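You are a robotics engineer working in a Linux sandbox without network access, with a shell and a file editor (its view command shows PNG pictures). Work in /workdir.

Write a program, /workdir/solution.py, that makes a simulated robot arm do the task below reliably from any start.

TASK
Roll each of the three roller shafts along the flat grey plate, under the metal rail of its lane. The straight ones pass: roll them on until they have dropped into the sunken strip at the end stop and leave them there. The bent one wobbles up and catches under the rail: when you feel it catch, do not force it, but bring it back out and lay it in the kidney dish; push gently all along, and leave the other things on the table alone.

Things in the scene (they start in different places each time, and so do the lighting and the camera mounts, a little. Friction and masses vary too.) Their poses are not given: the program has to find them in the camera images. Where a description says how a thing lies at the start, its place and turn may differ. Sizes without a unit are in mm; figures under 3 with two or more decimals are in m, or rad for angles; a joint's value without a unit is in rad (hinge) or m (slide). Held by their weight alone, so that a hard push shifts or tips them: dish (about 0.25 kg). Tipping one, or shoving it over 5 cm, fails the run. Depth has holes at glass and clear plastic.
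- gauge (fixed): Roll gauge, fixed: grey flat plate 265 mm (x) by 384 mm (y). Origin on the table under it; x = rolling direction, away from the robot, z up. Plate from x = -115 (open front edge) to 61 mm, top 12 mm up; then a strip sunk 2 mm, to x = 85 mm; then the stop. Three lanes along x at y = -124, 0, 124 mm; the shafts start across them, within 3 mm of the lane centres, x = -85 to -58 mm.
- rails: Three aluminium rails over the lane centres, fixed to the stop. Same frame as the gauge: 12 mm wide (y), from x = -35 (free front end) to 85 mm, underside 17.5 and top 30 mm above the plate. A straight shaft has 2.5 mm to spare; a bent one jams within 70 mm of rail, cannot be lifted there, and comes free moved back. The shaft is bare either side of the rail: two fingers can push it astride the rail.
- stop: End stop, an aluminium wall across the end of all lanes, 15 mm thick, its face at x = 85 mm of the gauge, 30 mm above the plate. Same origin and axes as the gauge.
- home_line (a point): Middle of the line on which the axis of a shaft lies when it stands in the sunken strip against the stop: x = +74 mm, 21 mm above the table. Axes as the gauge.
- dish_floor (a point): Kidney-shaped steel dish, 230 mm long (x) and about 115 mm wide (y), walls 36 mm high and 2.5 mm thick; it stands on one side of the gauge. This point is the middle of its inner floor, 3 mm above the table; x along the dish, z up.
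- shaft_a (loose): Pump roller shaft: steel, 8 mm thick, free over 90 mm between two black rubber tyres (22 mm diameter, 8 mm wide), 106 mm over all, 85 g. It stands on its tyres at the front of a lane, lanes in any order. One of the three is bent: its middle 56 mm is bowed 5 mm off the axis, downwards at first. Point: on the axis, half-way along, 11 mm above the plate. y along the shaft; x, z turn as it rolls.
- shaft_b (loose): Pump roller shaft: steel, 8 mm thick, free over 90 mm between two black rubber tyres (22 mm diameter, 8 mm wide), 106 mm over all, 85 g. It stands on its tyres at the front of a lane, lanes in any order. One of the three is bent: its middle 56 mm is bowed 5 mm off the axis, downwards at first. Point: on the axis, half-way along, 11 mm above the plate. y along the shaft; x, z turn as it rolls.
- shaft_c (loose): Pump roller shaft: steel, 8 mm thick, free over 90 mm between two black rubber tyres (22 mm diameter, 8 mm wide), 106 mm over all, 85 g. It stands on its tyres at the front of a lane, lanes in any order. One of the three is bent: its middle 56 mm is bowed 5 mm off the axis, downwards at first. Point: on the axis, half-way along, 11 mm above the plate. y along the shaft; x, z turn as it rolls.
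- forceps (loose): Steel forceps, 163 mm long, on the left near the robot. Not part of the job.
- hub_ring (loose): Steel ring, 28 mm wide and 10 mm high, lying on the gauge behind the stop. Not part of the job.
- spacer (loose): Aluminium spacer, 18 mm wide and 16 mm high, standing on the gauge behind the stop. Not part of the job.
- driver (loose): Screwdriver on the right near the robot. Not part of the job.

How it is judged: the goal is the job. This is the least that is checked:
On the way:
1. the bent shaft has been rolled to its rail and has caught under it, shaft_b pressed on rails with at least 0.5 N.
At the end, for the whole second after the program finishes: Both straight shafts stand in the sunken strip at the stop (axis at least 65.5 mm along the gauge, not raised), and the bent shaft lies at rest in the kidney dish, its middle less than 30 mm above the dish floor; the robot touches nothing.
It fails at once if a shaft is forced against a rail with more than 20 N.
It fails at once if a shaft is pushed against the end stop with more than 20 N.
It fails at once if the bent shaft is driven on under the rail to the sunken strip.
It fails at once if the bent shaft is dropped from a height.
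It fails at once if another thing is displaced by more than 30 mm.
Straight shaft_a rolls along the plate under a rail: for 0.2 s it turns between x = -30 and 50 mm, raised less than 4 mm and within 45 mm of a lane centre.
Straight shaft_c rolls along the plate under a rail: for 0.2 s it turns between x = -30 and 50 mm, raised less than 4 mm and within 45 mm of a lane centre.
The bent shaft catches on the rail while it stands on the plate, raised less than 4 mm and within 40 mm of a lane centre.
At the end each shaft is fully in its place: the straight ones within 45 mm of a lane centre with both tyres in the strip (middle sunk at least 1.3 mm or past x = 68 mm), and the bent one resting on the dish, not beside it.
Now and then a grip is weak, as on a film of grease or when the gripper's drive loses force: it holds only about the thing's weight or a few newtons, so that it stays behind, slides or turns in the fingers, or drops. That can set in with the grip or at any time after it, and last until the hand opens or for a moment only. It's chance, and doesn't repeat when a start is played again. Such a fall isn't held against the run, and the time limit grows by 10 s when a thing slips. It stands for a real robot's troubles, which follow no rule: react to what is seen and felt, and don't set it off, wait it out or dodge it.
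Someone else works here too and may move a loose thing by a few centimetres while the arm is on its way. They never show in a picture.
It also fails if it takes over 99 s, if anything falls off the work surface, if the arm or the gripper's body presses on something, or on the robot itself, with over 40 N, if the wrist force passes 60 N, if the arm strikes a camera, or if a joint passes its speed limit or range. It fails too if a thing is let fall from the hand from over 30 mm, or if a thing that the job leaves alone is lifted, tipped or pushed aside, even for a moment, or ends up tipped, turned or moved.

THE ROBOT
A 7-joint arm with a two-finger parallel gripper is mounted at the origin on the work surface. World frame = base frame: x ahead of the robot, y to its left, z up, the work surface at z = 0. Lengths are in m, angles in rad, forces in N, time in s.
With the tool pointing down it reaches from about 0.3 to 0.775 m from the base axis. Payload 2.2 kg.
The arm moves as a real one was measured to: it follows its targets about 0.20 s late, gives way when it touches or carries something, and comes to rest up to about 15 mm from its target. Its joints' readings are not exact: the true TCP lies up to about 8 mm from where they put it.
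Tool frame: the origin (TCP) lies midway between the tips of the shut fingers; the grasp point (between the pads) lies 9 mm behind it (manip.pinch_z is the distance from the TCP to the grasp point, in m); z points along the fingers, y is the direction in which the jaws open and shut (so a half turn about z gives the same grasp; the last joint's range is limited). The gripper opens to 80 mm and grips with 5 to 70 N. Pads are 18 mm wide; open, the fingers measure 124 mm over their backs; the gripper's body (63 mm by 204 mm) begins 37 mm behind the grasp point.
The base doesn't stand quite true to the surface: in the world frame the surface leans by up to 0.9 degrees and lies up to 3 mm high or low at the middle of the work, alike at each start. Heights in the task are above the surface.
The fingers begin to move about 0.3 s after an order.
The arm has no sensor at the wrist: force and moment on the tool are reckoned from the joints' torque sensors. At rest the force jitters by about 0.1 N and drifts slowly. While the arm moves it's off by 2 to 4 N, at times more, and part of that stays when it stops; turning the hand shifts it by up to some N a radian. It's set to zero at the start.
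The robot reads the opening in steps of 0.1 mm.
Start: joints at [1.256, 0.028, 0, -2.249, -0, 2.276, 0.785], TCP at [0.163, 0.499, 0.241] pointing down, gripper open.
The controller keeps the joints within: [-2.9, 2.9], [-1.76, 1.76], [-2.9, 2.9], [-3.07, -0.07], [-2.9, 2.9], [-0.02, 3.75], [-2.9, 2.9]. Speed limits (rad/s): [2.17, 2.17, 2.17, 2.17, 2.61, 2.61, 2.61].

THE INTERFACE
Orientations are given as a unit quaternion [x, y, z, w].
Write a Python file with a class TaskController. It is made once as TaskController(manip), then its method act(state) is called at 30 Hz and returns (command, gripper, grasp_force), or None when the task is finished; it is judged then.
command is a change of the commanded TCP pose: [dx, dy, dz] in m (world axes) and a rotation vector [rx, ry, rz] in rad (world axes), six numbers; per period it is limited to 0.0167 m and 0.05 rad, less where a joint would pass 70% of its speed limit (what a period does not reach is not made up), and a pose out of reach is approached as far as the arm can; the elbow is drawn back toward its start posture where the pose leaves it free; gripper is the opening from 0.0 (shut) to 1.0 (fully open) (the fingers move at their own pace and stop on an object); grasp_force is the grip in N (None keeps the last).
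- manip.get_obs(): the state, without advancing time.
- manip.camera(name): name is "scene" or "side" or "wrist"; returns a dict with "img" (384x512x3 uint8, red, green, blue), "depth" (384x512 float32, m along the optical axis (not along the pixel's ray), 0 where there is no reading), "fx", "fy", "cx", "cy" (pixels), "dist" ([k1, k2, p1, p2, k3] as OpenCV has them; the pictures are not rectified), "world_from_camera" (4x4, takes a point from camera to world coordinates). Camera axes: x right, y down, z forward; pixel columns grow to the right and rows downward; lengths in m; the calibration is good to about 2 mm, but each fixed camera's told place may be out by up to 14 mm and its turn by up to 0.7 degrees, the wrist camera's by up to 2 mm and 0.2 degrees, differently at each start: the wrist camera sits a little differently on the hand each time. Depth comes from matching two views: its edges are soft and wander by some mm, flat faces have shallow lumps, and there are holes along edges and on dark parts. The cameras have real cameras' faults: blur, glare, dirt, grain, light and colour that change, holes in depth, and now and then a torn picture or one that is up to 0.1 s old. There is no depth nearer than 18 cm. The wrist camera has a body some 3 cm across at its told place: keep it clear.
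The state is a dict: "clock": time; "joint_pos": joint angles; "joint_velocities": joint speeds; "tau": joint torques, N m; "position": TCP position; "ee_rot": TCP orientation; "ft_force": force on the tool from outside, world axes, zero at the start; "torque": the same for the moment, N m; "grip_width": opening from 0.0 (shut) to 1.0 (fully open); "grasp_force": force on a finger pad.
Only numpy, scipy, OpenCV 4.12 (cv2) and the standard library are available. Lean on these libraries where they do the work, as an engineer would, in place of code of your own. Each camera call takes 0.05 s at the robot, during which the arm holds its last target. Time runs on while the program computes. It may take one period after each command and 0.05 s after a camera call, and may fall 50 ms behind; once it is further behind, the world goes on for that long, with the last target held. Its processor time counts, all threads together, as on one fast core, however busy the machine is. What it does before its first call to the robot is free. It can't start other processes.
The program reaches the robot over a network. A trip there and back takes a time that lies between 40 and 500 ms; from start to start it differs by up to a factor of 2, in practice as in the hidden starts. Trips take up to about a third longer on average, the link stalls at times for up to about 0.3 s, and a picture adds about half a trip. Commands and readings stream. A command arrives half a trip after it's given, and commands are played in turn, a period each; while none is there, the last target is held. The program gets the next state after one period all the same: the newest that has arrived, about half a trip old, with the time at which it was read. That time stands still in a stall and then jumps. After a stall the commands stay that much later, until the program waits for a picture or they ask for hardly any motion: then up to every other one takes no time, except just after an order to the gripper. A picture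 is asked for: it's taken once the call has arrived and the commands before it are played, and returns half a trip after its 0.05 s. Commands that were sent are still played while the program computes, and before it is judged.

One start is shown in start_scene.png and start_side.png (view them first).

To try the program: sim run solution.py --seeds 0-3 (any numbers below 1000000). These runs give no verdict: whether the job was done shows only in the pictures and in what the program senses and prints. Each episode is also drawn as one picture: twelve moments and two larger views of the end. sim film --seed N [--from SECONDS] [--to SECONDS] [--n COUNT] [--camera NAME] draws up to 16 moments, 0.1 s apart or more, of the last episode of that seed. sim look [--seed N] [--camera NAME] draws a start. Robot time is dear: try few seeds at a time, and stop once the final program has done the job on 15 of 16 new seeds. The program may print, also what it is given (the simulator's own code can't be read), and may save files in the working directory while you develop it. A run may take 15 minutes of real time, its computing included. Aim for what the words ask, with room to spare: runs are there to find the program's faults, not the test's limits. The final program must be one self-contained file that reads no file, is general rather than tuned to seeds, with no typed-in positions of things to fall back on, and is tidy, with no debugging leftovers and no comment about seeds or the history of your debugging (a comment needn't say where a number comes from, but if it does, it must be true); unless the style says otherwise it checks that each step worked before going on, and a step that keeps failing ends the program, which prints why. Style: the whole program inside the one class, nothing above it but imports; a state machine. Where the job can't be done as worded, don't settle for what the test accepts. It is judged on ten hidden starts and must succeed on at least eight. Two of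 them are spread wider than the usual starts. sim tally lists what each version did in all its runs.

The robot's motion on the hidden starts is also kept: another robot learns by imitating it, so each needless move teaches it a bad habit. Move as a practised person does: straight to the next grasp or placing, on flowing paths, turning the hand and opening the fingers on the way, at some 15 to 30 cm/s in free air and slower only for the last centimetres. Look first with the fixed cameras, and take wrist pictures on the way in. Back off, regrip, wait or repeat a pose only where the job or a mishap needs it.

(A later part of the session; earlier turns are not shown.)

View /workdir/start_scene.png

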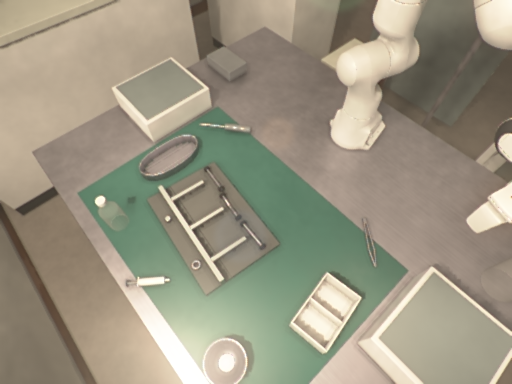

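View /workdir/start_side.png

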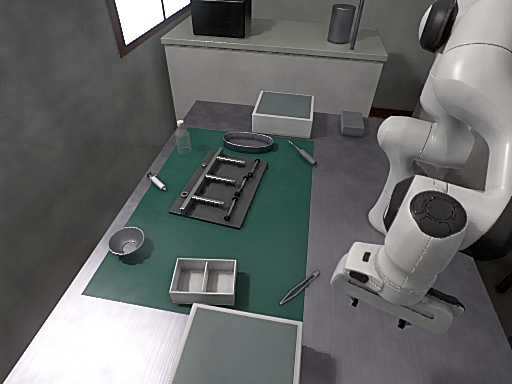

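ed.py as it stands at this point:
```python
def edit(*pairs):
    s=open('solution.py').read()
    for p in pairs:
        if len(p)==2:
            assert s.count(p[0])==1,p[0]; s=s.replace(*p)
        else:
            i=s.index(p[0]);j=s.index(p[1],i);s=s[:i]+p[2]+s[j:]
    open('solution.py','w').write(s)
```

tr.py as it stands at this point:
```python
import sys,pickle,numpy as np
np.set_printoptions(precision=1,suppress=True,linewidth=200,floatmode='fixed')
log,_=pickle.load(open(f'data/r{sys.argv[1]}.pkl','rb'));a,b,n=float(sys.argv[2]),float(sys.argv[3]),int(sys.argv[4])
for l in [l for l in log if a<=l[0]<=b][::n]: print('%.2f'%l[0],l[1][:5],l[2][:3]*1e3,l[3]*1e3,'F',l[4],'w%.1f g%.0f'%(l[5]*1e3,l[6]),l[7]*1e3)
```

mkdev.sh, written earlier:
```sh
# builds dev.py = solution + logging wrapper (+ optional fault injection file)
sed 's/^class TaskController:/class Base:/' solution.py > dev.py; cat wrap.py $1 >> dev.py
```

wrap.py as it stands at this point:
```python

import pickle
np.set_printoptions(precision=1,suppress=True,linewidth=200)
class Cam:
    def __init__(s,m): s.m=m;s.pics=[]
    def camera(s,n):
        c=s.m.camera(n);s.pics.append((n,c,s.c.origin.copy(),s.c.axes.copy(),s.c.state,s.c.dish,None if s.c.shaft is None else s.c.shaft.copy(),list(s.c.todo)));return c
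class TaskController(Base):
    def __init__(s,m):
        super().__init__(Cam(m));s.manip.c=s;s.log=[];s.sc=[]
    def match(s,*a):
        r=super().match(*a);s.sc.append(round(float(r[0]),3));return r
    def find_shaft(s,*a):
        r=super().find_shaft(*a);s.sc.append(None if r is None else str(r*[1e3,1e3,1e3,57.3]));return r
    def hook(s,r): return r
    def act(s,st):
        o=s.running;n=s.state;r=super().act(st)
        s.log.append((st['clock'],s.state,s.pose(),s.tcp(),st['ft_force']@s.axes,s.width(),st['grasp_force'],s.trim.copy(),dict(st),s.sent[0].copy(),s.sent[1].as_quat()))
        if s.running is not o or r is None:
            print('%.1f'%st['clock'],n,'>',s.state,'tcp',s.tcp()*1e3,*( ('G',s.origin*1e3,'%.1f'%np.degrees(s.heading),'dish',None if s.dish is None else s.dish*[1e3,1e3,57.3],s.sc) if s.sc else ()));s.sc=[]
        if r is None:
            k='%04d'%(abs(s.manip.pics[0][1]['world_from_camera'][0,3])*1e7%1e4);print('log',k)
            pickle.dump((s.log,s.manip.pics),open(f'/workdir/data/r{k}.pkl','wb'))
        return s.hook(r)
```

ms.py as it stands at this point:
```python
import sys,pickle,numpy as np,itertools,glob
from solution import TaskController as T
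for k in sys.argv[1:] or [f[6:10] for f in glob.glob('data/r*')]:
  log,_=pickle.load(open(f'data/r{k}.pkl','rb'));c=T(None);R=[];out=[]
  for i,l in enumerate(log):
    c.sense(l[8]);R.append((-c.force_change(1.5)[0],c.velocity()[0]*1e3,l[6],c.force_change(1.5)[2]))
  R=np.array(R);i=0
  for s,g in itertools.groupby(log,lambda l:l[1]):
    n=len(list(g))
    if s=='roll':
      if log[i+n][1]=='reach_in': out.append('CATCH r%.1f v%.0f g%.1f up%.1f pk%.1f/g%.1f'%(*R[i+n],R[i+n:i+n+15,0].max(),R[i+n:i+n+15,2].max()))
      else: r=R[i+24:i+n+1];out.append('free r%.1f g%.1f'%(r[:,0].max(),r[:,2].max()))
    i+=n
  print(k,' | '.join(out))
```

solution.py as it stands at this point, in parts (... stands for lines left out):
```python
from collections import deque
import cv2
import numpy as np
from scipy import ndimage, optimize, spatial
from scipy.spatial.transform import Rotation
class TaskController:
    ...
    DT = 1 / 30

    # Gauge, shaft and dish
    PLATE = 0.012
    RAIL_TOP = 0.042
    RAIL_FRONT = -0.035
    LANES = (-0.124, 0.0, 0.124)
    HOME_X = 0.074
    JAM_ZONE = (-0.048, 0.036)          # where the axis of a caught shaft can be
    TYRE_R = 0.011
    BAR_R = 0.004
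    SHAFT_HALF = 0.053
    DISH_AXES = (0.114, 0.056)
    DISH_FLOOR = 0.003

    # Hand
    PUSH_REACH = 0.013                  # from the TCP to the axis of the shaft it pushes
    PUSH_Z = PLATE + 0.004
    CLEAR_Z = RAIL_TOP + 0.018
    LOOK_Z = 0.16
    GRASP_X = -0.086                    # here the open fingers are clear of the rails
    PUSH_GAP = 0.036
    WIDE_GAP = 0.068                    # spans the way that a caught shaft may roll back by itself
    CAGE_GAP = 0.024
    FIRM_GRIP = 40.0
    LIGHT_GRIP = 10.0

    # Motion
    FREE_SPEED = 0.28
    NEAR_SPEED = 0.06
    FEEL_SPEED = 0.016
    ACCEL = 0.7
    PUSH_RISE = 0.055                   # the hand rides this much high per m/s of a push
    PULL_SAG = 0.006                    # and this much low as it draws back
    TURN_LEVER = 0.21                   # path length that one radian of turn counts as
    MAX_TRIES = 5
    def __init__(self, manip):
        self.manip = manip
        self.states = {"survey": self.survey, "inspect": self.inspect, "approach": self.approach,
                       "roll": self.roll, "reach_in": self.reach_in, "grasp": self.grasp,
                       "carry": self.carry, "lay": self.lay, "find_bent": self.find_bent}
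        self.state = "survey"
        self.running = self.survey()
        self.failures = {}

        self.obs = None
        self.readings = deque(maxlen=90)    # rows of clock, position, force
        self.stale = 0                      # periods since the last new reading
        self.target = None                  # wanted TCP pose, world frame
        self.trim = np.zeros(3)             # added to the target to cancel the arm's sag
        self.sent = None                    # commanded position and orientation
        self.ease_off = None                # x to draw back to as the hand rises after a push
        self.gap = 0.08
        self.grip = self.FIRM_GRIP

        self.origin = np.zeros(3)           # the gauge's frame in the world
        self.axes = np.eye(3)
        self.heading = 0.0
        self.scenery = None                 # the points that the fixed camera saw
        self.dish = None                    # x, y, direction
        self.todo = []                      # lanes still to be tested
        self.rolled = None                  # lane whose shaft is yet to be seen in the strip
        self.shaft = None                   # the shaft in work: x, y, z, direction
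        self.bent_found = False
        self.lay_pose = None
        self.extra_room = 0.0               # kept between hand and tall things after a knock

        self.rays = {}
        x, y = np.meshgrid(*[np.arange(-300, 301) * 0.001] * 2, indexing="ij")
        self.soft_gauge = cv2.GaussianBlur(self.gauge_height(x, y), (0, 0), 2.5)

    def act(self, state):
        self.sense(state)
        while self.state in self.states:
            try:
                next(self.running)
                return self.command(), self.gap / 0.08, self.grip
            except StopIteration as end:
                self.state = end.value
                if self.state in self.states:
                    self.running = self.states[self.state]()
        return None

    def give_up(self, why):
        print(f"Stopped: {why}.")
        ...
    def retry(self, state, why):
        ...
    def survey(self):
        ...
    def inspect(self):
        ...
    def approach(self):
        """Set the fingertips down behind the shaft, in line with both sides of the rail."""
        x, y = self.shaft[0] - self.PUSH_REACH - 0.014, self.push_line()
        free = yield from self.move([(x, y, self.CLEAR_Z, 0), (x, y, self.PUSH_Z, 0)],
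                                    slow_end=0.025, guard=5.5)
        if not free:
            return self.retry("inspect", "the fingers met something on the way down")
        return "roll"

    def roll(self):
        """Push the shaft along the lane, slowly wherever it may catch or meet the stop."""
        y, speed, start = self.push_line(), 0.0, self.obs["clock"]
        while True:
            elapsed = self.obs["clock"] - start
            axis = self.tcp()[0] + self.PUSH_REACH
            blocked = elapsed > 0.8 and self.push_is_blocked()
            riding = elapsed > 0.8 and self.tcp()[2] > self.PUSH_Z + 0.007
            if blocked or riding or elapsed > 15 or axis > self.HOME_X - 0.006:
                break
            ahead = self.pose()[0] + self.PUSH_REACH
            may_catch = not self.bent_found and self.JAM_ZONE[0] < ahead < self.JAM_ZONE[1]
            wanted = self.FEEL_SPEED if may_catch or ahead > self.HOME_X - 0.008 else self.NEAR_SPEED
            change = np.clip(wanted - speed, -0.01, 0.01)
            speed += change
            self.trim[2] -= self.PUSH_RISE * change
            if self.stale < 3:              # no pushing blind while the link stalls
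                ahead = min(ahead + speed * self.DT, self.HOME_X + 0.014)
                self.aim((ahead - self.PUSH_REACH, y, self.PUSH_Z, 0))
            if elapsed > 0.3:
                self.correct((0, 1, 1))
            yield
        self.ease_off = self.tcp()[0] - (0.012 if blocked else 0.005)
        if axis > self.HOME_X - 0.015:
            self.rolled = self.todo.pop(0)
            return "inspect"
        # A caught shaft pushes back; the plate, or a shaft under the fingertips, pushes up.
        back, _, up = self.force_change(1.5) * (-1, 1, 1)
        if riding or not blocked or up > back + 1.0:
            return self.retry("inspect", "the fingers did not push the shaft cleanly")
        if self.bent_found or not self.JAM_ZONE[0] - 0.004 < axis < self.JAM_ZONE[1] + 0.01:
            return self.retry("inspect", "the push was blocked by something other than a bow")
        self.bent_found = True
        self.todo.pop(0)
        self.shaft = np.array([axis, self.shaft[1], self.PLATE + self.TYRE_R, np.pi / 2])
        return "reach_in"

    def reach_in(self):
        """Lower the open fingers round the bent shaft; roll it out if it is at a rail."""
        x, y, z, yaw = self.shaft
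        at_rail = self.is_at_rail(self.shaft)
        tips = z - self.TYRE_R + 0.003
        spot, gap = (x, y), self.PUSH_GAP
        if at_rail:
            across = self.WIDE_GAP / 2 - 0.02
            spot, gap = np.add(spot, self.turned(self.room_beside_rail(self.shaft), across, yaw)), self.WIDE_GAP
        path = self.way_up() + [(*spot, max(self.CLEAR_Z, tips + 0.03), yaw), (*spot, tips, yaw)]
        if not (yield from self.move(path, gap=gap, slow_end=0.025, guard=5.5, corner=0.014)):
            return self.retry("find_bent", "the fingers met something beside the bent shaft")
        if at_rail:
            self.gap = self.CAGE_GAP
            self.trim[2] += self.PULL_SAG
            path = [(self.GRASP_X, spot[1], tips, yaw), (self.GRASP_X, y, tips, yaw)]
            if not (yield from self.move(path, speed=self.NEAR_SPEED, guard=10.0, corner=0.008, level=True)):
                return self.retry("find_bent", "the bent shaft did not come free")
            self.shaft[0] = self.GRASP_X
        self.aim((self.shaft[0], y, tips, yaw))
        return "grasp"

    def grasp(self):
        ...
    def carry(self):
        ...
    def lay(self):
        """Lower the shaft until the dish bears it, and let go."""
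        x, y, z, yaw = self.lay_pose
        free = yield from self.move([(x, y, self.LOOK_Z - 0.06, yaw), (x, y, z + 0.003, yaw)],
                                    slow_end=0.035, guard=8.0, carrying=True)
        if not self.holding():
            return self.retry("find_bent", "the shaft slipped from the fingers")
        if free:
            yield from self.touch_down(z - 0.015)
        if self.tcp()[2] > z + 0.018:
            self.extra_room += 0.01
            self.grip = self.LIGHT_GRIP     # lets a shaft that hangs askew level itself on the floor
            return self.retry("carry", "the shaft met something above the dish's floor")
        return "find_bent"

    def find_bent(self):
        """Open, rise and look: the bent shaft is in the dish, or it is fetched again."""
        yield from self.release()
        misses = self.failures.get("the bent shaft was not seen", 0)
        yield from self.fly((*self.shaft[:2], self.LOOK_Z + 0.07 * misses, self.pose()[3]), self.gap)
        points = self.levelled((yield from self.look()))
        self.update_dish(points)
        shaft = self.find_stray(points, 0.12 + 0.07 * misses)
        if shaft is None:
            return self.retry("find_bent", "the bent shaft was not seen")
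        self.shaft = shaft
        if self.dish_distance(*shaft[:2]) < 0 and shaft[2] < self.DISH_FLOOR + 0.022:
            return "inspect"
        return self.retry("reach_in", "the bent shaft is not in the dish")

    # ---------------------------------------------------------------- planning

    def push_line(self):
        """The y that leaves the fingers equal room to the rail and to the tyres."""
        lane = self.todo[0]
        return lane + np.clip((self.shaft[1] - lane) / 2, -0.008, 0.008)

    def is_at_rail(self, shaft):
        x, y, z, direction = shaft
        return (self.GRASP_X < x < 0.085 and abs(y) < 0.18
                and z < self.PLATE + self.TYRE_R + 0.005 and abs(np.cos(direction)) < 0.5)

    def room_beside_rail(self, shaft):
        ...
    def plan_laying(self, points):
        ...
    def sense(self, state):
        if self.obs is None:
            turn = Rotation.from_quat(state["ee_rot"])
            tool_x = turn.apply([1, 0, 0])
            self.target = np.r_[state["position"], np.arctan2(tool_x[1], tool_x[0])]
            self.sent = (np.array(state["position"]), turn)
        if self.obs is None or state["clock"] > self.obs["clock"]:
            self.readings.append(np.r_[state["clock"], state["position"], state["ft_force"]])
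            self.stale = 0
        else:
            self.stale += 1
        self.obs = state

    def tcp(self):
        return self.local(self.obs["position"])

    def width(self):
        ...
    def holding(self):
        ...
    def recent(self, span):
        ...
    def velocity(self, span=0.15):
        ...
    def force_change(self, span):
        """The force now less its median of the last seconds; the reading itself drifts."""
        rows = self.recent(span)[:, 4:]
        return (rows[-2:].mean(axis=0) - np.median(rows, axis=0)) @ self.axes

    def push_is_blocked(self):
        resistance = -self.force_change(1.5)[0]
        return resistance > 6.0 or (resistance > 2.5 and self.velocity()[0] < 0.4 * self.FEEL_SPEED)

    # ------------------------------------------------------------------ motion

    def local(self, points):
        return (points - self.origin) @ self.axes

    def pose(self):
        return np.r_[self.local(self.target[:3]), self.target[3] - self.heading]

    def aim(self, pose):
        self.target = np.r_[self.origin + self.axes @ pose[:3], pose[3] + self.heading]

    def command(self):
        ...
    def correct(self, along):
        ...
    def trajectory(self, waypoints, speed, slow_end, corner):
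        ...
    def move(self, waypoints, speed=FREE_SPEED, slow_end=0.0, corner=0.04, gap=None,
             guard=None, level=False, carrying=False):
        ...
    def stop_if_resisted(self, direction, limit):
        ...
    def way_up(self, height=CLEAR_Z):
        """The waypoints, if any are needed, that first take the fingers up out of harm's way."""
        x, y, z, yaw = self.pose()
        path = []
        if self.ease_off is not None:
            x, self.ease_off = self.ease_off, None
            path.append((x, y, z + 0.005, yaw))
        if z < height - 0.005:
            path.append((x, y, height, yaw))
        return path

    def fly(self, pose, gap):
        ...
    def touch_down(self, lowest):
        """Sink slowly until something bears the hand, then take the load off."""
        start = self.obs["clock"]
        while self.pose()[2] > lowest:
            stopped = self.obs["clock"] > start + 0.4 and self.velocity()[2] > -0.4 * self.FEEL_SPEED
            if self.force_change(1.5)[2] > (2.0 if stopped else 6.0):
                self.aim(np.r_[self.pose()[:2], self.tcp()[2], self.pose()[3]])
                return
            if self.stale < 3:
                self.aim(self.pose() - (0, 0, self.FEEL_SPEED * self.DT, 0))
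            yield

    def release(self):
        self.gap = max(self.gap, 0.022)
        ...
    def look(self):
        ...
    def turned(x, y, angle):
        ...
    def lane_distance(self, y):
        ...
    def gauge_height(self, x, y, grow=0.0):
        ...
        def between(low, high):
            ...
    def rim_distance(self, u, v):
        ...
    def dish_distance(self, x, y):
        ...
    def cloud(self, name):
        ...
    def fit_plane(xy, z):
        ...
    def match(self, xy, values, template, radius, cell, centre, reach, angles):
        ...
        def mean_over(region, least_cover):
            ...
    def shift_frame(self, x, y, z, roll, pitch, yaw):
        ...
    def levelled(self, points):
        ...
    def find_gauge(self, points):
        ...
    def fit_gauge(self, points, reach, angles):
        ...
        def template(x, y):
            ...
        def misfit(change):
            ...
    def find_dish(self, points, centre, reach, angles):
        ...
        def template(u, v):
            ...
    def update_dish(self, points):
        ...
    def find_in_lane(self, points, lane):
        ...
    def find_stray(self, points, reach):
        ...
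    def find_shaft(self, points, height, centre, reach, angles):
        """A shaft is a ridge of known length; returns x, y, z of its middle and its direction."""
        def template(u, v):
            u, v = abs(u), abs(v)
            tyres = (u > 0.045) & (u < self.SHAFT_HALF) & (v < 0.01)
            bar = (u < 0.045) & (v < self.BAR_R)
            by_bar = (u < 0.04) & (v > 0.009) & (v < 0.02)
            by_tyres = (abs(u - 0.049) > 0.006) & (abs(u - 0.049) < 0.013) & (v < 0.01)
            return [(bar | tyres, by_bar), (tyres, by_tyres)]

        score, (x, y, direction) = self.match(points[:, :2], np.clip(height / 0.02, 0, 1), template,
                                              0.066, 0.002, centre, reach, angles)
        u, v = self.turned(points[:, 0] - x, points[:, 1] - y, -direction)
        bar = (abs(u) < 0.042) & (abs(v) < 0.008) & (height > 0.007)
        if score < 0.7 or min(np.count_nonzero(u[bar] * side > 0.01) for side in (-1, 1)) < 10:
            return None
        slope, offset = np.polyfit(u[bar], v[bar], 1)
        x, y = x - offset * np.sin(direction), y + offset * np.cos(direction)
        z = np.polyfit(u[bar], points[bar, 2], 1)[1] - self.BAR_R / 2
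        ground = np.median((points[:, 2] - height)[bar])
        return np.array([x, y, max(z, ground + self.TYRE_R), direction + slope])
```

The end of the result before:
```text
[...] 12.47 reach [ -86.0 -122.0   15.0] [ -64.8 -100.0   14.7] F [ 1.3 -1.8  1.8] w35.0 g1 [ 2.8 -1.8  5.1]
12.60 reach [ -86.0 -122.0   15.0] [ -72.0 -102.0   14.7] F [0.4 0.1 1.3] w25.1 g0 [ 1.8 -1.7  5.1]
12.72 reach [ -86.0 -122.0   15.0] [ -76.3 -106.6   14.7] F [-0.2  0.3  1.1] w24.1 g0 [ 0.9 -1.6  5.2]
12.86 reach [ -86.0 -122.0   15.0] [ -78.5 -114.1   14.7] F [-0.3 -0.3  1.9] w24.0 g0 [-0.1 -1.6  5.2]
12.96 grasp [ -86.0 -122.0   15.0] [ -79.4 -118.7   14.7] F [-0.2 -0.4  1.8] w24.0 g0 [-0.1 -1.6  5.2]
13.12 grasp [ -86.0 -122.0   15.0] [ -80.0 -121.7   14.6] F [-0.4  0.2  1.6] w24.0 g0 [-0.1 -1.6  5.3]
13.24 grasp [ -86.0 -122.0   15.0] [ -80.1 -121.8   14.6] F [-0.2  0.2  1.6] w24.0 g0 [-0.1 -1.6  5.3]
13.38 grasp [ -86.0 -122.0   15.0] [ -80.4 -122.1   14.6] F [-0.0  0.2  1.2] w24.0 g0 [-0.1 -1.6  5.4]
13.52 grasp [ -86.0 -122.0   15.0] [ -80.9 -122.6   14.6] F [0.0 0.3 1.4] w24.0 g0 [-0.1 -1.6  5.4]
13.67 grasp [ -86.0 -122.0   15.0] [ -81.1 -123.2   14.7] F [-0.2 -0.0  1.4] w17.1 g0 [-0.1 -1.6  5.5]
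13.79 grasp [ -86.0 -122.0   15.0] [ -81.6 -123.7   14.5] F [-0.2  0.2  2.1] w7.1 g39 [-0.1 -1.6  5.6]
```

```bash
cd /workdir; python3 - <<'E'
from ed import edit
edit(
("        self.ease_off = None                # x to draw back to as the hand rises after a push\n","        self.tip_error = np.zeros(3)        # TCP reading less the fingertips' place, found by touch\n        self.plate_felt = False\n"),
("        self.bent_found = False\n","        self.bent_found = False\n        self.drift = 0.0                    # how far along x the shaft may be expected to roll by itself\n"),
("        x, y = self.shaft[0] - self.PUSH_REACH - 0.014, self.push_line()\n","        x, y = self.shaft[0] - self.PUSH_REACH - 0.011, self.push_line()\n"),
('''on the way down")
''','''on the way down")
        if not self.plate_felt and x > -0.114:
            # The cameras give the plate's height to 3 mm only, too coarse for an 8 mm shaft.
            touched = yield from self.touch_down(self.PLATE - 0.014)
            error = self.tcp()[2] - self.PLATE
            if not touched or abs(error) > 0.006:
                return self.retry("inspect", "the plate was not felt where it was seen")
            self.tip_error[2], self.plate_felt = error, True
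'''),
("blocked = elapsed > 0.8 and self.push_is_blocked()","blocked = elapsed > 0.8 and (self.push_is_blocked() or self.may_catch(axis) and self.pads_feel_catch())"),
("self.PUSH_Z + 0.007","self.PUSH_Z + 0.005"),
("            may_catch = not self.bent_found and self.JAM_ZONE[0] < ahead < self.JAM_ZONE[1]\n",""),
("if may_catch or","if self.may_catch(ahead) or"),
("        self.ease_off = self.tcp()[0] - (0.012 if blocked else 0.005)\n",'''        unloaded = self.tcp()[0] - (0.01 if blocked else 0.005)
        while self.pose()[0] > unloaded:
            self.aim(self.pose() - (0.0035, 0, 0, 0))
            yield
'''),
("        # A caught shaft pushes back","            return self.retry(\"inspect\", \"the fingers did","        if riding or not blocked or height < self.PLATE + 0.001:\n"),
("            axis = self.tcp()[0] + self.PUSH_REACH\n","            axis, _, height = self.tcp() + (self.PUSH_REACH, 0, 0)\n"),
("elapsed > 0.8 and self.tcp()[2] >","elapsed > 0.8 and height >"),
("self.bent_found or not self.JAM_ZONE[0] - 0.004 < axis < self.JAM_ZONE[1] + 0.01","not self.may_catch(axis)"),
("JAM_ZONE = (-0.048, 0.036) ","JAM_ZONE = (-0.051, 0.040) "),
("        self.shaft = np.array([axis,",'''        # Left alone it turns its bow down again: backwards, unless the bow is well over the top.
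        turn = (axis - self.shaft[0]) / self.TYRE_R % (2 * np.pi)
        self.drift = 0.008 if turn > np.radians(210) else -0.014
        self.shaft = np.array([axis,'''),
("            across = self.WIDE_GAP","        path = self.way_up()",'''            beside = self.turned(self.room_beside_rail(self.shaft), 0.0, yaw)
            spot, gap = np.add((x + self.drift, y), beside), self.WIDE_GAP
'''),
("roll back by itself\n    CAGE","roll by itself\n    CAGE"),
("            path = [(self.GRASP_X, spot[1]","        return \"grasp\"",'''            out = (self.GRASP_X, spot[1], tips, yaw)
            if not (yield from self.move([out], speed=self.NEAR_SPEED, guard=10.0, level=True)):
                return self.retry("find_bent", "the bent shaft did not come free")
            yield from self.move([(self.GRASP_X, y, tips, yaw)], speed=1.5 * self.NEAR_SPEED, level=True)
            self.shaft[0] = self.GRASP_X
'''),
("        self.shaft = shaft\n","        self.shaft, self.drift = shaft, 0.0\n"),
("    def is_at_rail",'''    def may_catch(self, axis):
        return not self.bent_found and self.JAM_ZONE[0] < axis < self.JAM_ZONE[1]

    def is_at_rail'''),
("    # ------------------------------------------------------------------ motion",'''    def pads_feel_catch(self):
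        """A rolling shaft hardly loads the pads; a caught one does, even if its tyres skid."""
        loaded = self.recent(0.3)[:, 7].min() > 0.35 or self.recent(0.1)[:, 7].min() > 1.0
        return loaded and self.tcp()[2] > self.PLATE + 0.0015

    # ------------------------------------------------------------------ motion'''),
('state["ft_force"]])','state["ft_force"], state["grasp_force"]])'),("self.recent(span)[:, 4:]","self.recent(span)[:, 4:7]"),
("position, force\n","position, wrist force, pad force\n"),
('self.local(self.obs["position"])','self.local(self.obs["position"] - self.tip_error)'),
("self.local(self.target[:3])","self.local(self.target[:3] - self.tip_error)"),
("self.axes @ pose[:3], pose","self.axes @ pose[:3] + self.tip_error, pose"),
('        """The waypoints, if any',"    def fly",'''        """The waypoint, if one is needed, that first takes the fingers up out of harm's way."""
        x, y, z, yaw = self.pose()
        return [(x, y, height, yaw)] if z < height - 0.005 else []

'''),
("            if self.force_change(1.5)[2] > (2.0","            on_pads = self.gap > 0 and self.obs[\"grasp_force\"] > 0.4\n            if on_pads or self.force_change(1.5)[2] > (2.0"),
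("self.pose()[3]])\n                return\n","self.pose()[3]])\n                return True\n"),
("self.DT, 0))\n            yield\n\n    def release","self.DT, 0))\n            yield\n        return False\n\n    def release"),
)
E
sed -i "s/print('log',k)/print('log',k,'tiperr',s.tip_error[2]*1e3)/" wrap.py
cat > go.sh <<'E'
sh mkdev.sh $2; sim run dev.py --seeds $1 > last.txt; sed 's/ G \[.*dish/ dish/; s/(forces.*limit)//' last.txt | grep -v "survey >\|drawn\|> roll\|inspect > \|> grasp\|> lay"; python3 ms.py $(grep -o 'log [0-9]*' last.txt | cut -c5-)
E
sh go.sh 6,10,11,12,13
```

```text
seed 6: ran (38.14 s, 0.78 s of it while the program computed)
  peaks : {'wrist_N': 13.2, 'joint_speed': 0.44}
  printed:
    9.0 roll > reach_in tcp [ -49.  -122.5   16.8]
    14.3 grasp > carry tcp [ -85.9 -118.3   16.7]
    19.5 lay > find_bent tcp [  40.7 -305.8    7.7]
    21.4 find_bent > inspect tcp [  48.7 -307.8  158.9] dish [  45. -310.    4.] [0.01, 1.286, '[  40.8 -310.6   14.     7.6]']
    28.6 roll > inspect tcp [59.3 -1.6 16.9]
    35.1 roll > inspect tcp [ 58.7 124.6  16.9]
    Done: two shafts are in the strip and the bent one is in the dish.
    log 0945 tiperr -0.4742990431427039
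seed 10: ran (39.82 s, 0.77 s of it while the program computed)
  peaks : {'wrist_N': 17.33, 'joint_speed': 0.45}
  printed:
    9.4 roll > reach_in tcp [ -48.4 -123.7   16.9]
    15.0 grasp > carry tcp [ -82.9 -121.5   16. ]
    20.1 lay > find_bent tcp [  30.2 -316.7    7.1]
    21.9 find_bent > inspect tcp [  37.6 -318.3  159.1] dish [  35.  -320.    11.5] [0.009, 1.271, '[  33.1 -332.4   14.    12.5]']
    29.5 roll > inspect tcp [58.8  0.9 16.7]
    36.5 roll > inspect tcp [ 58.9 124.1  16.7]
    Done: two shafts are in the strip and the bent one is in the dish.
    log 5014 tiperr 2.732806967917903
seed 11: ran (37.16 s, 0.76 s of it while the program computed)
  peaks : {'wrist_N': 15.83, 'joint_speed': 0.46}
  printed:
    8.5 roll > reach_in tcp [-51.  125.3  16.9]
    13.7 grasp > carry tcp [-80.3 126.   15. ]
    18.9 lay > find_bent tcp [ -6.4 412.2   6.1]
    20.6 find_bent > inspect tcp [  0.1 417.5 158.4] dish [  5. 415.   4.] [0.01, 1.309, '[ -2.1 411.8  14.    3.6]']
    27.9 roll > inspect tcp [59.2  0.8 16.8]
    34.2 roll > inspect tcp [  58.6 -125.    16.8]
    Done: two shafts are in the strip and the bent one is in the dish.
    log 6984 tiperr 0.5536438419951537
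seed 12: ran (44.8 s, 0.83 s of it while the program computed)
  peaks : {'wrist_N': 10.14, 'joint_speed': 0.48}
  printed:
    13.6 roll > inspect tcp [ 58.8 123.3  16.3]
    24.3 roll > inspect tcp [57.1  0.8 16.3]
    29.7 roll > reach_in tcp [ -56.1 -125.    16.2]
    34.8 grasp > carry tcp [ -80.6 -127.1   14.9]
    41.0 lay > find_bent tcp [-195.9  291.2    4.9]
    Done: two shafts are in the strip and the bent one is in the dish.
    42.9 find_bent > done tcp [-190.7  293.4  158.4] dish [-175.   315.     7.5] [0.011, 1.298, '[-189.   291.4   14.    -4.2]']
    log 5568 tiperr 0.3801975045837607
seed 13: ran (46.44 s, 0.72 s of it while the program computed)
  peaks : {'wrist_N': 16.4, 'joint_speed': 0.45}; upsets: ['dish was moved 32 mm at 5.5 s']
  printed:
    14.5 roll > inspect tcp [  57.6 -124.4   16.2]
    20.4 roll > reach_in tcp [-49.    2.1  15.9]
    26.1 grasp > carry tcp [-79.6   3.7  15.3]
    32.1 lay > find_bent tcp [ -13. -424.    4.]
    34.2 find_bent > inspect tcp [  -6.8 -424.3  160.4] dish [ -50.  -420.     3.5] [0.01, 1.197, '[   3.  -438.1   14.    35.2]']
    43.1 roll > inspect tcp [ 59.3 126.2  16.6]
    Done: two shafts are in the strip and the bent one is in the dish.
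    log 8172 tiperr 1.148192112762703
5 run
0945 CATCH r0.1 v22 g0.0 up0.0 pk0.1/g0.2 | free r1.3 g0.0 | free r1.5 g0.2
5014 CATCH r3.8 v1 g2.1 up1.4 pk5.5/g3.1 | free r1.8 g0.1 | free r1.6 g0.1
6984 CATCH r3.5 v1 g2.4 up2.0 pk4.7/g3.0 | free r2.1 g0.1 | free r1.2 g0.1
5568 free r1.1 g0.0 | free r1.6 g1.4 | CATCH r3.9 v1 g1.8 up1.1 pk4.2/g2.0
8172 free r0.9 g0.1 | CATCH r1.9 v3 g1.0 up0.4 pk3.2/g3.9 | free r0.8 g0.2
```

```bash
cd /workdir; python3 tr.py 5014 5.8 8.2 2; echo; python3 tr.py 0945 8.3 9.5 2;echo; python3 tr.py 8172 20 21.6 2; cat > pk.py <<'E'
import sys,pickle,numpy as np,itertools
for k in sys.argv[1:]:
  log,_=pickle.load(open(f'data/r{k}.pkl','rb'));o=[]
  for on,g in itertools.groupby(log,lambda l:l[5]>.012 and l[6]>.35):
    g=list(g)
    if on:m=max(g,key=lambda l:l[6]);o.append('%s@%.1f x%.0f z%.0f g%.1f n%d'%(m[1],m[0],m[3][0]*1e3,m[3][2]*1e3,m[6],len(g)))
  print(k,' | '.join(o))
E
python3 pk.py 0945 5014 6984 5568 8172; sed -i 's/ms.py/pk.py/' go.sh
```

```text
5.81 appro [ -90.9 -123.0   16.0] [ -89.6 -122.3   59.3] F [-0.2  1.8 -0.6] w36.0 g0 [0.0 0.0 0.0]
5.88 appro [ -90.9 -123.0   16.0] [ -93.2 -122.7   47.2] F [ 0.4  2.2 -1.7] w36.0 g0 [ 0.1 -0.0  0.0]
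5.96 appro [ -90.9 -123.0   16.0] [ -94.6 -122.8   39.0] F [ 2.3  2.7 -0.8] w36.0 g0 [ 0.4 -0.1  0.0]
6.03 appro [ -90.9 -123.0   16.0] [ -95.2 -122.6   34.0] F [ 2.3  2.0 -0.9] w36.0 g0 [ 0.7 -0.1  0.0]
6.08 appro [ -90.9 -123.0   16.0] [ -95.5 -122.2   30.9] F [ 2.0  2.2 -0.8] w36.0 g0 [ 1.1 -0.2  0.0]
6.16 appro [ -90.9 -123.0   16.0] [ -95.7 -121.8   27.7] F [ 2.0  1.9 -0.3] w36.0 g0 [ 1.5 -0.3  0.0]
6.22 appro [ -90.9 -123.0   16.0] [ -95.9 -121.4   25.3] F [ 1.5  2.5 -0.4] w36.0 g0 [ 1.9 -0.5  0.0]
6.29 appro [ -90.9 -123.0   15.5] [ -96.3 -121.1   22.2] F [ 1.2  2.8 -0.3] w36.0 g0 [ 2.1 -0.5  0.0]
6.36 appro [ -90.9 -123.0   14.4] [ -96.8 -121.0   19.8] F [ 1.4  2.9 -0.1] w36.0 g0 [ 2.1 -0.5  0.0]
6.42 appro [ -90.9 -123.0   13.3] [ -97.1 -120.9   18.2] F [ 1.0  3.2 -0.0] w36.0 g0 [ 2.1 -0.5  0.0]
6.49 appro [ -90.9 -123.0   12.3] [ -97.1 -120.8   17.1] F [0.9 3.1 0.6] w36.0 g0 [ 2.1 -0.5  0.0]
6.56 appro [ -90.9 -123.0   11.2] [ -96.7 -120.7   16.8] F [1.0 2.9 0.8] w36.0 g0 [ 2.1 -0.5  0.0]
6.62 appro [ -90.9 -123.0   10.1] [ -96.2 -120.6   16.9] F [1.1 2.9 0.9] w36.0 g0 [ 2.1 -0.5  0.0]
6.68 appro [ -90.9 -123.0    9.1] [ -95.6 -120.6   17.2] F [0.9 2.7 0.5] w36.0 g0 [ 2.1 -0.5  0.0]
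6.76 appro [ -90.9 -123.0    8.0] [ -94.9 -120.5   17.5] F [0.7 2.7 0.6] w36.0 g0 [ 2.1 -0.5  0.0]
6.82 appro [ -90.9 -123.0    6.9] [ -94.5 -120.5   17.5] F [0.7 2.7 0.4] w36.0 g0 [ 2.1 -0.5  0.0]
6.89 appro [ -90.9 -123.0    5.9] [ -94.4 -120.4   17.2] F [0.6 2.8 0.5] w36.0 g0 [ 2.1 -0.5  0.0]
6.94 appro [ -90.9 -123.0    4.8] [ -94.4 -120.4   16.8] F [0.7 2.7 0.5] w36.0 g0 [ 2.1 -0.5  0.0]
7.03 appro [ -90.9 -123.0    3.7] [ -94.5 -120.4   15.7] F [1.0 2.7 0.4] w36.0 g0 [ 2.1 -0.5  0.0]
7.09 roll [ -90.6 -123.0   16.0] [ -94.5 -120.4   12.0] F [-3.4  3.7 10.9] w36.0 g6 [ 2.1 -0.5 -0.5]
7.16 roll [ -88.9 -123.0   16.0] [ -94.6 -120.4   12.0] F [-4.1  3.9  9.7] w36.0 g5 [ 2.1 -0.5 -1.6]
7.22 roll [ -85.9 -123.0   16.0] [ -94.6 -120.5   12.0] F [-5.1  4.2 10.8] w36.0 g5 [ 2.1 -0.5 -2.7]
7.27 roll [ -81.9 -123.0   16.0] [ -94.6 -120.5   12.0] F [-5.9  4.2 11.7] w36.0 g6 [ 2.1 -0.5 -3.3]
7.34 roll [ -77.9 -123.0   16.0] [ -94.6 -120.5   12.0] F [-7.1  4.7 13.3] w36.0 g6 [ 2.1 -0.5 -3.3]
7.42 roll [ -73.9 -123.0   16.0] [ -94.6 -120.5   12.0] F [-7.8  4.9 14.4] w36.0 g7 [ 2.0 -0.6 -3.1]
7.49 roll [ -69.9 -123.0   16.0] [ -94.6 -120.5   12.0] F [-8.0  5.0 15.3] w36.0 g7 [ 2.0 -0.8 -2.8]
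7.55 roll [ -65.9 -123.0   16.0] [ -94.5 -120.5   12.1] F [-6.9  4.8 10.7] w36.0 g5 [ 2.0 -1.0 -2.5]
7.62 roll [ -62.3 -123.0   16.0] [ -93.9 -120.8   12.5] F [-0.1  2.4 -0.1] w36.0 g0 [ 2.0 -1.2 -1.6]
7.69 roll [ -59.9 -123.0   16.0] [ -92.6 -121.2   13.3] F [ 0.5  2.2 -0.2] w36.0 g0 [ 2.0 -1.4 -0.3]
7.75 roll [ -58.7 -123.0   16.0] [ -90.9 -121.4   14.0] F [ 0.7  1.9 -0.1] w36.0 g0 [ 2.0 -1.5  0.6]
7.83 roll [ -57.7 -123.0   16.0] [ -87.8 -121.5   14.9] F [ 0.3  2.3 -0.9] w36.0 g0 [ 2.0 -1.6  0.8]
7.89 roll [ -56.6 -123.0   16.0] [ -84.1 -121.6   15.5] F [-0.5  1.5 -0.7] w36.0 g0 [ 2.0 -1.7  0.8]
7.94 roll [ -55.5 -123.0   16.0] [ -81.2 -121.6   15.8] F [-0.3  2.1  0.6] w36.0 g0 [ 2.0 -1.8  0.8]
8.03 roll [ -54.5 -123.0   16.0] [ -76.4 -121.5   15.9] F [-0.2  1.6 -0.1] w36.0 g0 [ 1.9 -1.9  0.8]
8.08 roll [ -53.4 -123.0   16.0] [ -73.1 -121.5   16.0] F [-0.5  1.8  0.3] w36.0 g0 [ 1.9 -2.1  0.9]
8.16 roll [ -52.3 -123.0   16.0] [ -68.9 -121.7   16.3] F [-0.3  2.9  0.6] w36.0 g0 [ 1.9 -2.2  0.8]

8.32 roll [ -49.3 -122.0   16.0] [ -56.8 -122.1   17.2] F [ 1.0 -4.1  0.5] w36.0 g0 [ 1.1 -2.0 -0.8]
8.38 roll [ -48.2 -122.0   16.0] [ -56.0 -122.3   17.1] F [ 0.8 -4.1  0.6] w36.0 g0 [ 1.1 -2.0 -0.9]
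8.44 roll [ -47.1 -122.0   16.0] [ -55.0 -122.3   17.0] F [ 0.9 -3.9  0.7] w36.0 g0 [ 1.1 -2.0 -1.0]
8.51 roll [ -46.1 -122.0   16.0] [ -54.0 -122.4   16.9] F [ 0.9 -4.0  0.7] w36.0 g0 [ 1.1 -1.9 -1.0]
8.57 roll [ -45.0 -122.0   16.0] [ -53.0 -122.4   16.8] F [ 0.3 -3.9  1.5] w36.0 g0 [ 1.1 -1.9 -1.1]
8.64 roll [ -43.9 -122.0   16.0] [ -52.5 -122.4   16.6] F [-0.7 -3.6  2.0] w36.0 g1 [ 1.1 -1.9 -1.1]
8.71 roll [ -42.9 -122.0   16.0] [ -52.4 -122.4   16.4] F [-1.0 -3.5  2.2] w36.0 g1 [ 1.1 -1.9 -1.2]
8.78 roll [ -45.8 -122.0   16.0] [ -52.2 -122.4   16.4] F [-1.3 -3.5  2.4] w36.0 g1 [ 1.1 -1.8 -1.2]
8.84 roll [ -52.8 -122.0   16.0] [ -51.8 -122.4   16.4] F [-1.5 -3.6  2.3] w36.0 g1 [ 1.1 -1.8 -1.2]
8.92 roll [ -59.8 -122.0   16.0] [ -50.6 -122.5   16.6] F [ 0.2 -4.0  0.9] w36.0 g0 [ 1.1 -1.8 -1.2]
8.97 reach [ -63.3 -122.0   16.9] [ -49.0 -122.5   16.8] F [ 1.0 -3.3  1.0] w36.0 g0 [ 1.0 -1.7 -1.1]
9.04 reach [ -63.3 -122.0   19.6] [ -47.3 -122.3   16.7] F [ 2.1 -3.0  1.0] w36.0 g0 [ 0.8 -1.3 -0.9]
9.11 reach [ -63.3 -122.0   25.7] [ -47.8 -122.2   16.2] F [ 2.3 -3.2  0.6] w36.0 g0 [ 0.7 -1.1 -0.7]
9.18 reach [ -63.3 -122.0   35.1] [ -50.1 -122.5   15.1] F [ 2.3 -3.8  0.7] w36.0 g0 [ 0.5 -0.9 -0.6]
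9.25 reach [ -63.3 -122.0   46.3] [ -54.4 -123.2   13.1] F [ 2.3 -5.2  0.6] w36.0 g0 [ 0.4 -0.7 -0.5]
9.31 reach [ -63.1 -121.8   54.5] [ -57.1 -123.8   11.9] F [ 2.9 -5.7  0.0] w36.0 g0 [ 0.4 -0.6 -0.4]
9.38 reach [ -62.6 -121.4   58.9] [ -57.9 -124.4   12.7] F [ 3.0 -6.5 -1.0] w36.0 g0 [ 0.3 -0.5 -0.3]
9.45 reach [ -61.7 -120.7   60.0] [ -57.3 -124.7   15.8] F [ 2.6 -6.9 -1.9] w36.0 g0 [ 0.2 -0.4 -0.2]

20.02 roll [-38.4   2.0  16.0] [-50.5   2.1  15.9] F [3.5 4.2 0.8] w36.0 g0 [ 0.9 -2.0 -1.2]
20.09 roll [-37.4   2.0  16.0] [-49.6   2.1  15.9] F [2.4 4.0 1.9] w36.0 g1 [ 0.9 -2.0 -1.2]
20.16 roll [-36.3   2.0  16.0] [-49.5   2.1  15.8] F [1.7 3.9 2.3] w36.0 g1 [ 0.9 -2.0 -1.2]
20.22 roll [-43.3   2.0  16.0] [-49.5   2.1  15.9] F [1.5 3.7 1.9] w36.0 g1 [ 0.9 -2.0 -1.2]
20.28 roll [-50.3   2.0  16.0] [-49.4   2.1  15.9] F [1.2 3.7 1.9] w36.0 g1 [ 0.9 -2.0 -1.2]
20.35 roll [-57.3   2.0  16.0] [-49.3   2.1  15.9] F [0.8 3.8 2.4] w36.0 g2 [ 0.9 -2.0 -1.2]
20.42 reach [-60.8   2.0  16.9] [-49.0   2.1  15.9] F [2.1 4.2 0.5] w36.0 g1 [ 0.8 -1.8 -1.1]
20.48 reach [-60.8   2.0  19.6] [-47.9   2.1  15.5] F [2.8 4.2 0.3] w36.0 g1 [ 0.7 -1.5 -0.9]
20.56 reach [-60.8   2.0  25.7] [-46.7   2.2  14.9] F [0.0 3.6 4.0] w36.0 g3 [ 0.5 -1.2 -0.7]
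20.62 reach [-60.8   2.0  35.1] [-46.8   2.2  14.7] F [0.5 3.8 3.4] w36.0 g2 [ 0.4 -1.0 -0.6]
20.69 reach [-60.8   2.0  46.3] [-47.0   2.2  14.6] F [3.2 3.8 2.2] w36.0 g1 [ 0.4 -0.8 -0.5]
20.76 reach [-60.7   2.2  54.5] [-48.1   2.1  13.9] F [5.7 2.6 1.4] w36.0 g0 [ 0.3 -0.6 -0.4]
20.82 reach [-60.6   2.6  58.9] [-49.6   2.1  12.8] F [6.8 2.4 7.3] w36.0 g4 [ 0.2 -0.5 -0.3]
20.90 reach [-60.3   3.3  60.0] [-50.6   2.0  13.1] F [6.8 3.1 1.4] w36.0 g0 [ 0.2 -0.4 -0.2]
20.97 reach [-59.9   4.2  60.0] [-52.2   1.9  13.4] F [ 5.8  3.0 -0.2] w36.0 g0 [ 0.2 -0.3 -0.2]
21.02 reach [-59.4   5.4  60.0] [-53.2   1.8  14.3] F [ 5.4  2.9 -0.9] w36.0 g0 [ 0.1 -0.3 -0.2]
21.09 reach [-58.8   6.8  60.0] [-53.3   1.8  18.3] F [ 5.1  2.7 -1.5] w36.0 g0 [ 0.1 -0.2 -0.1]
21.16 reach [-58.3   8.2  60.0] [-52.6   1.9  24.9] F [ 4.6  3.4 -0.8] w36.0 g0 [ 0.1 -0.2 -0.1]
21.23 reach [-57.7   9.6  60.0] [-51.7   2.1  33.5] F [ 4.3  4.0 -0.5] w36.0 g0 [ 0.1 -0.1 -0.1]
21.28 reach [-57.1  11.0  60.0] [-51.0   2.5  41.2] F [5.0 4.2 1.5] w36.0 g0 [ 0.1 -0.1 -0.1]
21.35 reach [-56.5  12.4  60.0] [-50.7   3.1  48.6] F [5.2 4.3 1.4] w36.0 g0 [ 0.0 -0.1 -0.1]
21.43 reach [-55.9  13.8  60.0] [-51.0   4.8  54.3] F [4.1 3.6 2.1] w40.1 g0 [ 0.0 -0.1 -0.0]
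21.49 reach [-55.3  15.2  60.0] [-51.6   6.6  55.9] F [5.2 3.3 1.6] w45.1 g0 [ 0.0 -0.1 -0.0]
21.51 reach [-54.8  16.6  60.0] [-51.8   7.1  56.1] F [4.7 3.4 1.6] w46.8 g0 [ 0.0 -0.1 -0.0]
21.51 reach [-54.2  18.0  60.0] [-51.8   7.1  56.1] F [4.7 3.4 1.6] w46.8 g0 [ 0.0 -0.0 -0.0]
21.51 reach [-53.6  19.5  60.0] [-51.8   7.1  56.1] F [4.7 3.4 1.6] w46.8 g0 [ 0.0 -0.0 -0.0]
21.51 reach [-53.0  20.9  60.0] [-51.8   7.1  56.1] F [4.7 3.4 1.6] w46.8 g0 [ 0.0 -0.0 -0.0]
0945 roll@7.0 x-109 z12 g6.2 n8 | roll@7.4 x-98 z16 g0.4 n1 | roll@8.8 x-52 z16 g1.1 n9 | inspect@28.7 x61 z17 g1.1 n2
5014 roll@7.5 x-95 z12 g7.4 n16 | reach_in@9.7 x-48 z17 g3.1 n21 | reach_in@13.3 x-67 z12 g0.4 n1 | grasp@14.8 x-83 z16 g0.4 n1
6984 roll@6.5 x-106 z12 g7.0 n13 | roll@6.9 x-92 z16 g0.4 n1 | reach_in@8.6 x-51 z17 g3.0 n22 | roll@31.7 x-80 z16 g0.5 n1
5568 roll@6.4 x-102 z12 g4.8 n10 | inspect@13.7 x60 z16 g1.2 n4 | inspect@24.4 x57 z16 g1.7 n10 | reach_in@29.8 x-56 z16 g2.0 n16 | reach_in@33.3 x-72 z13 g1.1 n1
8172 roll@7.0 x-109 z12 g6.8 n14 | inspect@14.8 x61 z16 g1.2 n5 | reach_in@20.6 x-47 z15 g2.6 n19 | reach_in@20.8 x-50 z13 g3.9 n3 | reach_in@24.2 x-60 z14 g1.8 n2 | reach_in@24.4 x-68 z14 g0.4 n1 | reach_in@24.5 x-73 z14 g0.4 n1 | inspect@43.2 x61 z16 g1.3 n7
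```

```bash
cd /workdir; python3 - <<'E'
from ed import edit
edit(
("        free = yield from self.move([(x, y, self.CLEAR_Z, 0)","        if not free:",'''        # The cameras give the plate's height to 3 mm only, so the first descent feels for it.
        feel = not self.plate_felt and x > -0.114
        low = self.PLATE if feel else self.PUSH_Z
        free = yield from self.move([(x, y, self.CLEAR_Z, 0), (x, y, low, 0)], slow_end=0.03, guard=5.5)
'''),
("        if not self.plate_felt and x > -0.114:\n","            touched =","        if feel:\n"),
("self.PLATE - 0.014)","self.PLATE - 0.016)"),
("error, True\n","error, True\n            yield from self.move([(x, y, self.PUSH_Z + 0.002, 0)])\n"),
("self.pose() - (0.0035, 0, 0, 0)","self.pose() + (-0.0035, 0, 0.002, 0)"),
("axis > self.HOME_X - 0.006","axis > self.HOME_X - 0.007"),
("self.recent(0.3)[:, 7].min() > 0.35 or self.recent(0.1)[:, 7].min() > 1.0","self.recent(0.4)[:, 7].min() > 0.35 or self.recent(0.1)[:, 7].min() > 1.3"),
("self.velocity()[2] > -0.4 * self.FEEL_SPEED","self.velocity()[2] > -0.5 * self.TOUCH_SPEED"),
("(0, 0, self.FEEL_SPEED * self.DT, 0)","(0, 0, self.TOUCH_SPEED * self.DT, 0)"),
("    ACCEL =","    TOUCH_SPEED = 0.009\n    ACCEL ="),
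("(x, y, z + 0.003, yaw)]","(x, y, z, yaw)]"),
("                self.aim(np.r_[self.pose()[:2], self.tcp()[2], self.pose()[3]])\n                return True\n","                height = self.tcp()[2]\n                while self.pose()[2] < height - 0.002:\n                    self.aim(self.pose() + (0, 0, 0.003, 0))\n                    yield\n                return height\n"),
("            yield\n        return False\n\n    def release","            yield\n        return None\n\n    def release"),
("then take the load off.","then take the load off; returns that height or None."),
("            touched = yield","            yield from self.move([(x, y, self.PUSH_Z + 0.002",'''            height = yield from self.touch_down(self.PLATE - 0.016)
            if height is None or abs(height - self.PLATE) > 0.006:
                return self.retry("inspect", "the plate was not felt where it was seen")
            self.tip_error[2], self.plate_felt = height - self.PLATE, True
'''),
("        if free:\n","            self.extra_room",'''        height = (yield from self.touch_down(z - 0.018)) if free else self.tcp()[2]
        if height is None:
            return self.retry("carry", "the dish's floor was not felt")
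        if height > z + 0.018:
'''),
)
E
cat > drop.py <<'E'
    def hook(s,r):
        if r is None: return r
        if not hasattr(s,'dn'): s.dn=0;s.p0=None;s.frac=FR[int(abs(s.manip.pics[0][1]['world_from_camera'][0,3])*1e7%1e4)]
        if s.state=='carry' and s.dn==0:
            if s.p0 is None: s.p0=s.pose()[:2]
            if np.linalg.norm(s.pose()[:2]-s.p0)>=s.frac*np.linalg.norm(s.dish[:2]-s.p0): s.dn=1;print('DROP',s.frac)
        if 0<s.dn<4: s.dn+=1;return r[0],.2,r[2]
        return r
FR={945:0,5014:.05,6984:.35,5568:.3,8172:.65}
E
sh go.sh 6,10,11,12,13 drop.py
```

```text
seed 6: ran (43.25 s, 0.87 s of it while the program computed)
  peaks : {'wrist_N': 10.31, 'joint_speed': 0.45}
  printed:
    12.4 roll > reach_in tcp [  -2.6 -121.6   15.9]
    18.3 grasp > carry tcp [ -86.6 -117.9   17.4]
    DROP 0
    Trying again: the shaft slipped from the fingers.
    19.1 carry > find_bent tcp [ -83.1 -120.    26. ]
    Trying again: the bent shaft is not in the dish.
    21.0 find_bent > reach_in tcp [ -75.1 -124.6  156.1] dish [  35. -305.    8.] [0.008, 1.314, '[ -81.7 -117.5   23.    91. ]']
    Trying again: the grasp missed.
    24.4 grasp > find_bent tcp [ -83.5 -116.    21.3]
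    Trying again: the bent shaft is not in the dish.
    26.2 find_bent > reach_in tcp [ -77.6 -122.7  157.6] dish [  45. -300.    0.] [0.008, 1.327, '[ -81.1 -117.5   23.    90. ]']
    Trying again: the grasp missed.
    29.5 grasp > find_bent tcp [ -83.7 -115.9   21.2]
    Trying again: the bent shaft is not in the dish.
    31.3 find_bent > reach_in tcp [ -78.4 -122.5  154.1] dish [  45. -300.    0.] [0.007, 1.331, '[ -81.2 -117.5   23.    89.6]']
    Trying again: the grasp missed.
    34.5 grasp > find_bent tcp [ -83.8 -116.    21.3]
    Trying again: the bent shaft is not in the dish.
    36.4 find_bent > reach_in tcp [ -78.7 -122.5  159. ] dish [  45. -300.    0.] [0.007, 1.367, '[ -81.2 -117.5   23.    89.4]']
    Trying again: the grasp missed.
    39.6 grasp > find_bent tcp [ -84.  -116.    21.3]
    Stopped: the bent shaft is not in the dish, 5 times.
    41.5 find_bent > failed tcp [ -78.3 -122.7  157.1] dish [  45. -300.    0.] [0.007, 1.378, '[ -81.2 -117.5   23.    89.3]']
    log 0945 tiperr -0.41090641693287794
seed 10: ran (45.91 s, 0.86 s of it while the program computed)
  peaks : {'wrist_N': 9.91, 'joint_speed': 0.45}
  printed:
    9.1 roll > reach_in tcp [ -48.4 -123.6   16.6]
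    14.5 grasp > carry tcp [ -83.6 -121.5   15.7]
    DROP 0.05
    Trying again: the shaft slipped from the fingers.
    15.8 carry > find_bent tcp [ -65.8 -160.4  103. ]
    Trying again: the bent shaft is not in the dish.
    18.0 find_bent > reach_in tcp [ -60.  -152.7  156.3] dish [  30.  -320.    11.5] [0.012, 1.338, '[ -40.6 -210.1   16.2   84.1]']
    21.2 grasp > carry tcp [ -44.1 -207.4    8.9]
    26.3 lay > find_bent tcp [  26.1 -317.1    6.8]
    28.3 find_bent > inspect tcp [  32.9 -318.3  158.9] dish [  40.  -315.     7.5] [0.009, 1.319, '[  28.4 -319.9   14.    10.8]']
    35.9 roll > inspect tcp [57.9  1.8 16.8]
    42.8 roll > inspect tcp [ 57.5 123.   16.8]
    Done: two shafts are in the strip and the bent one is in the dish.
    log 5014 tiperr 2.545528331767393
seed 11: ran (42.86 s, 0.91 s of it while the program computed)
  peaks : {'wrist_N': 11.11, 'joint_speed': 0.46}
  printed:
    8.7 roll > reach_in tcp [-51.6 125.3  16.7]
    13.7 grasp > carry tcp [-80.8 126.2  15. ]
    DROP 0.35
    Trying again: the shaft slipped from the fingers.
    15.4 carry > find_bent tcp [-56.3 260.4 130.6]
    Trying again: the bent shaft is not in the dish.
    17.3 find_bent > reach_in tcp [-49.7 255.  153.8] dish [-10. 410.   0.] [0.006, 1.155, '[-88.2 235.6  11.   52.4]']
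    20.2 grasp > carry tcp [-92.8 234.9   3.9]
    24.5 lay > find_bent tcp [ -5.5 412.5   6.4]
    26.3 find_bent > inspect tcp [  0.2 417.2 159.1] dish [  5. 415.   4.] [0.01, 1.261, '[  0.1 412.4  14.    4.9]']
    33.5 roll > inspect tcp [58.1  0.8 16.8]
    39.8 roll > inspect tcp [  57.3 -125.    16.7]
    Done: two shafts are in the strip and the bent one is in the dish.
    log 6984 tiperr 0.5631472736895189
seed 12: ran (50.55 s, 0.88 s of it while the program computed)
  peaks : {'wrist_N': 6.27, 'joint_speed': 0.48}
  printed:
    13.2 roll > inspect tcp [ 57.5 123.2  16.5]
    23.8 roll > inspect tcp [57.2  1.8 16.3]
    29.6 roll > reach_in tcp [ -55.8 -125.1   16.4]
    34.7 grasp > carry tcp [ -80.6 -127.1   14.9]
    DROP 0.3
    Trying again: the shaft slipped from the fingers.
    36.6 carry > find_bent tcp [-136.    75.4  121. ]
    Trying again: the bent shaft is not in the dish.
    38.8 find_bent > reach_in tcp [-126.4   67.8  150.6] dish [-185.   305.     7.5] [0.001, 1.209, '[-191.6   92.    11.    47.4]']
    42.1 grasp > carry tcp [-195.2   91.6    3.9]
    46.7 lay > find_bent tcp [-195.4  290.7    6.2]
    Done: two shafts are in the strip and the bent one is in the dish.
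    48.7 find_bent > done tcp [-190.2  292.6  158.2] dish [-175.   315.     7.5] [0.011, 1.395, '[-188.3  290.6   14.    -2.5]']
    log 5568 tiperr 0.4416302515988062
seed 13: ran (51.63 s, 0.88 s of it while the program computed)
  peaks : {'wrist_N': 8.63, 'joint_speed': 0.45}; upsets: ['dish was moved 32 mm at 5.5 s']
  printed:
    14.2 roll > inspect tcp [  57.4 -124.4   15.8]
    20.3 roll > reach_in tcp [-46.8   2.1  14.8]
    26.2 grasp > carry tcp [-78.6   3.4  15.3]
    DROP 0.65
    Trying again: the shaft slipped from the fingers.
    28.6 carry > find_bent tcp [ -37.6 -303.4  152.9]
    Trying again: the bent shaft is not in the dish.
    30.9 find_bent > reach_in tcp [ -28.3 -297.1  155.4] dish [ -50.  -425.     7.5] [0.011, 1.214, '[ -42.  -322.9   14.4   41.6]']
    34.0 grasp > carry tcp [ -44.7 -319.4    6.8]
    37.6 lay > find_bent tcp [ -16. -422.   10.]
    39.6 find_bent > inspect tcp [  -5.6 -426.4  158.3] dish [ -50.  -425.     3.5] [0.009, 1.427, '[  -9.8 -429.1   17.    30.8]']
    48.3 roll > inspect tcp [ 58.  124.8  16.7]
    Done: two shafts are in the strip and the bent one is in the dish.
    log 8172 tiperr 0.9497597468000728
5 run
0945 approach@7.0 x-109 z12 g4.8 n12 | roll@9.1 x-52 z16 g1.2 n10 | reach_in@12.4 x-3 z16 g2.0 n27 | reach_in@16.4 x-43 z12 g1.5 n1
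5014 approach@6.5 x-97 z15 g4.7 n18 | reach_in@9.3 x-48 z17 g3.0 n23 | reach_in@12.7 x-58 z14 g1.2 n1 | reach_in@12.9 x-68 z12 g0.6 n1
6984 roll@6.4 x-106 z12 g5.1 n18 | roll@7.1 x-93 z16 g0.5 n1 | reach_in@8.8 x-52 z17 g3.0 n23 | grasp@13.5 x-81 z15 g0.4 n1
5568 approach@5.6 x-103 z12 g1.2 n2 | roll@6.4 x-90 z15 g0.4 n1 | roll@23.8 x57 z16 g1.5 n9 | reach_in@29.6 x-56 z16 g2.9 n24 | reach_in@33.0 x-66 z14 g0.9 n1
8172 roll@6.6 x-111 z12 g3.6 n15 | inspect@14.5 x61 z16 g0.5 n3 | reach_in@20.3 x-47 z15 g2.6 n24 | reach_in@24.1 x-61 z14 g0.6 n1 | reach_in@24.2 x-66 z14 g0.4 n2 | inspect@48.5 x61 z16 g0.7 n5
```

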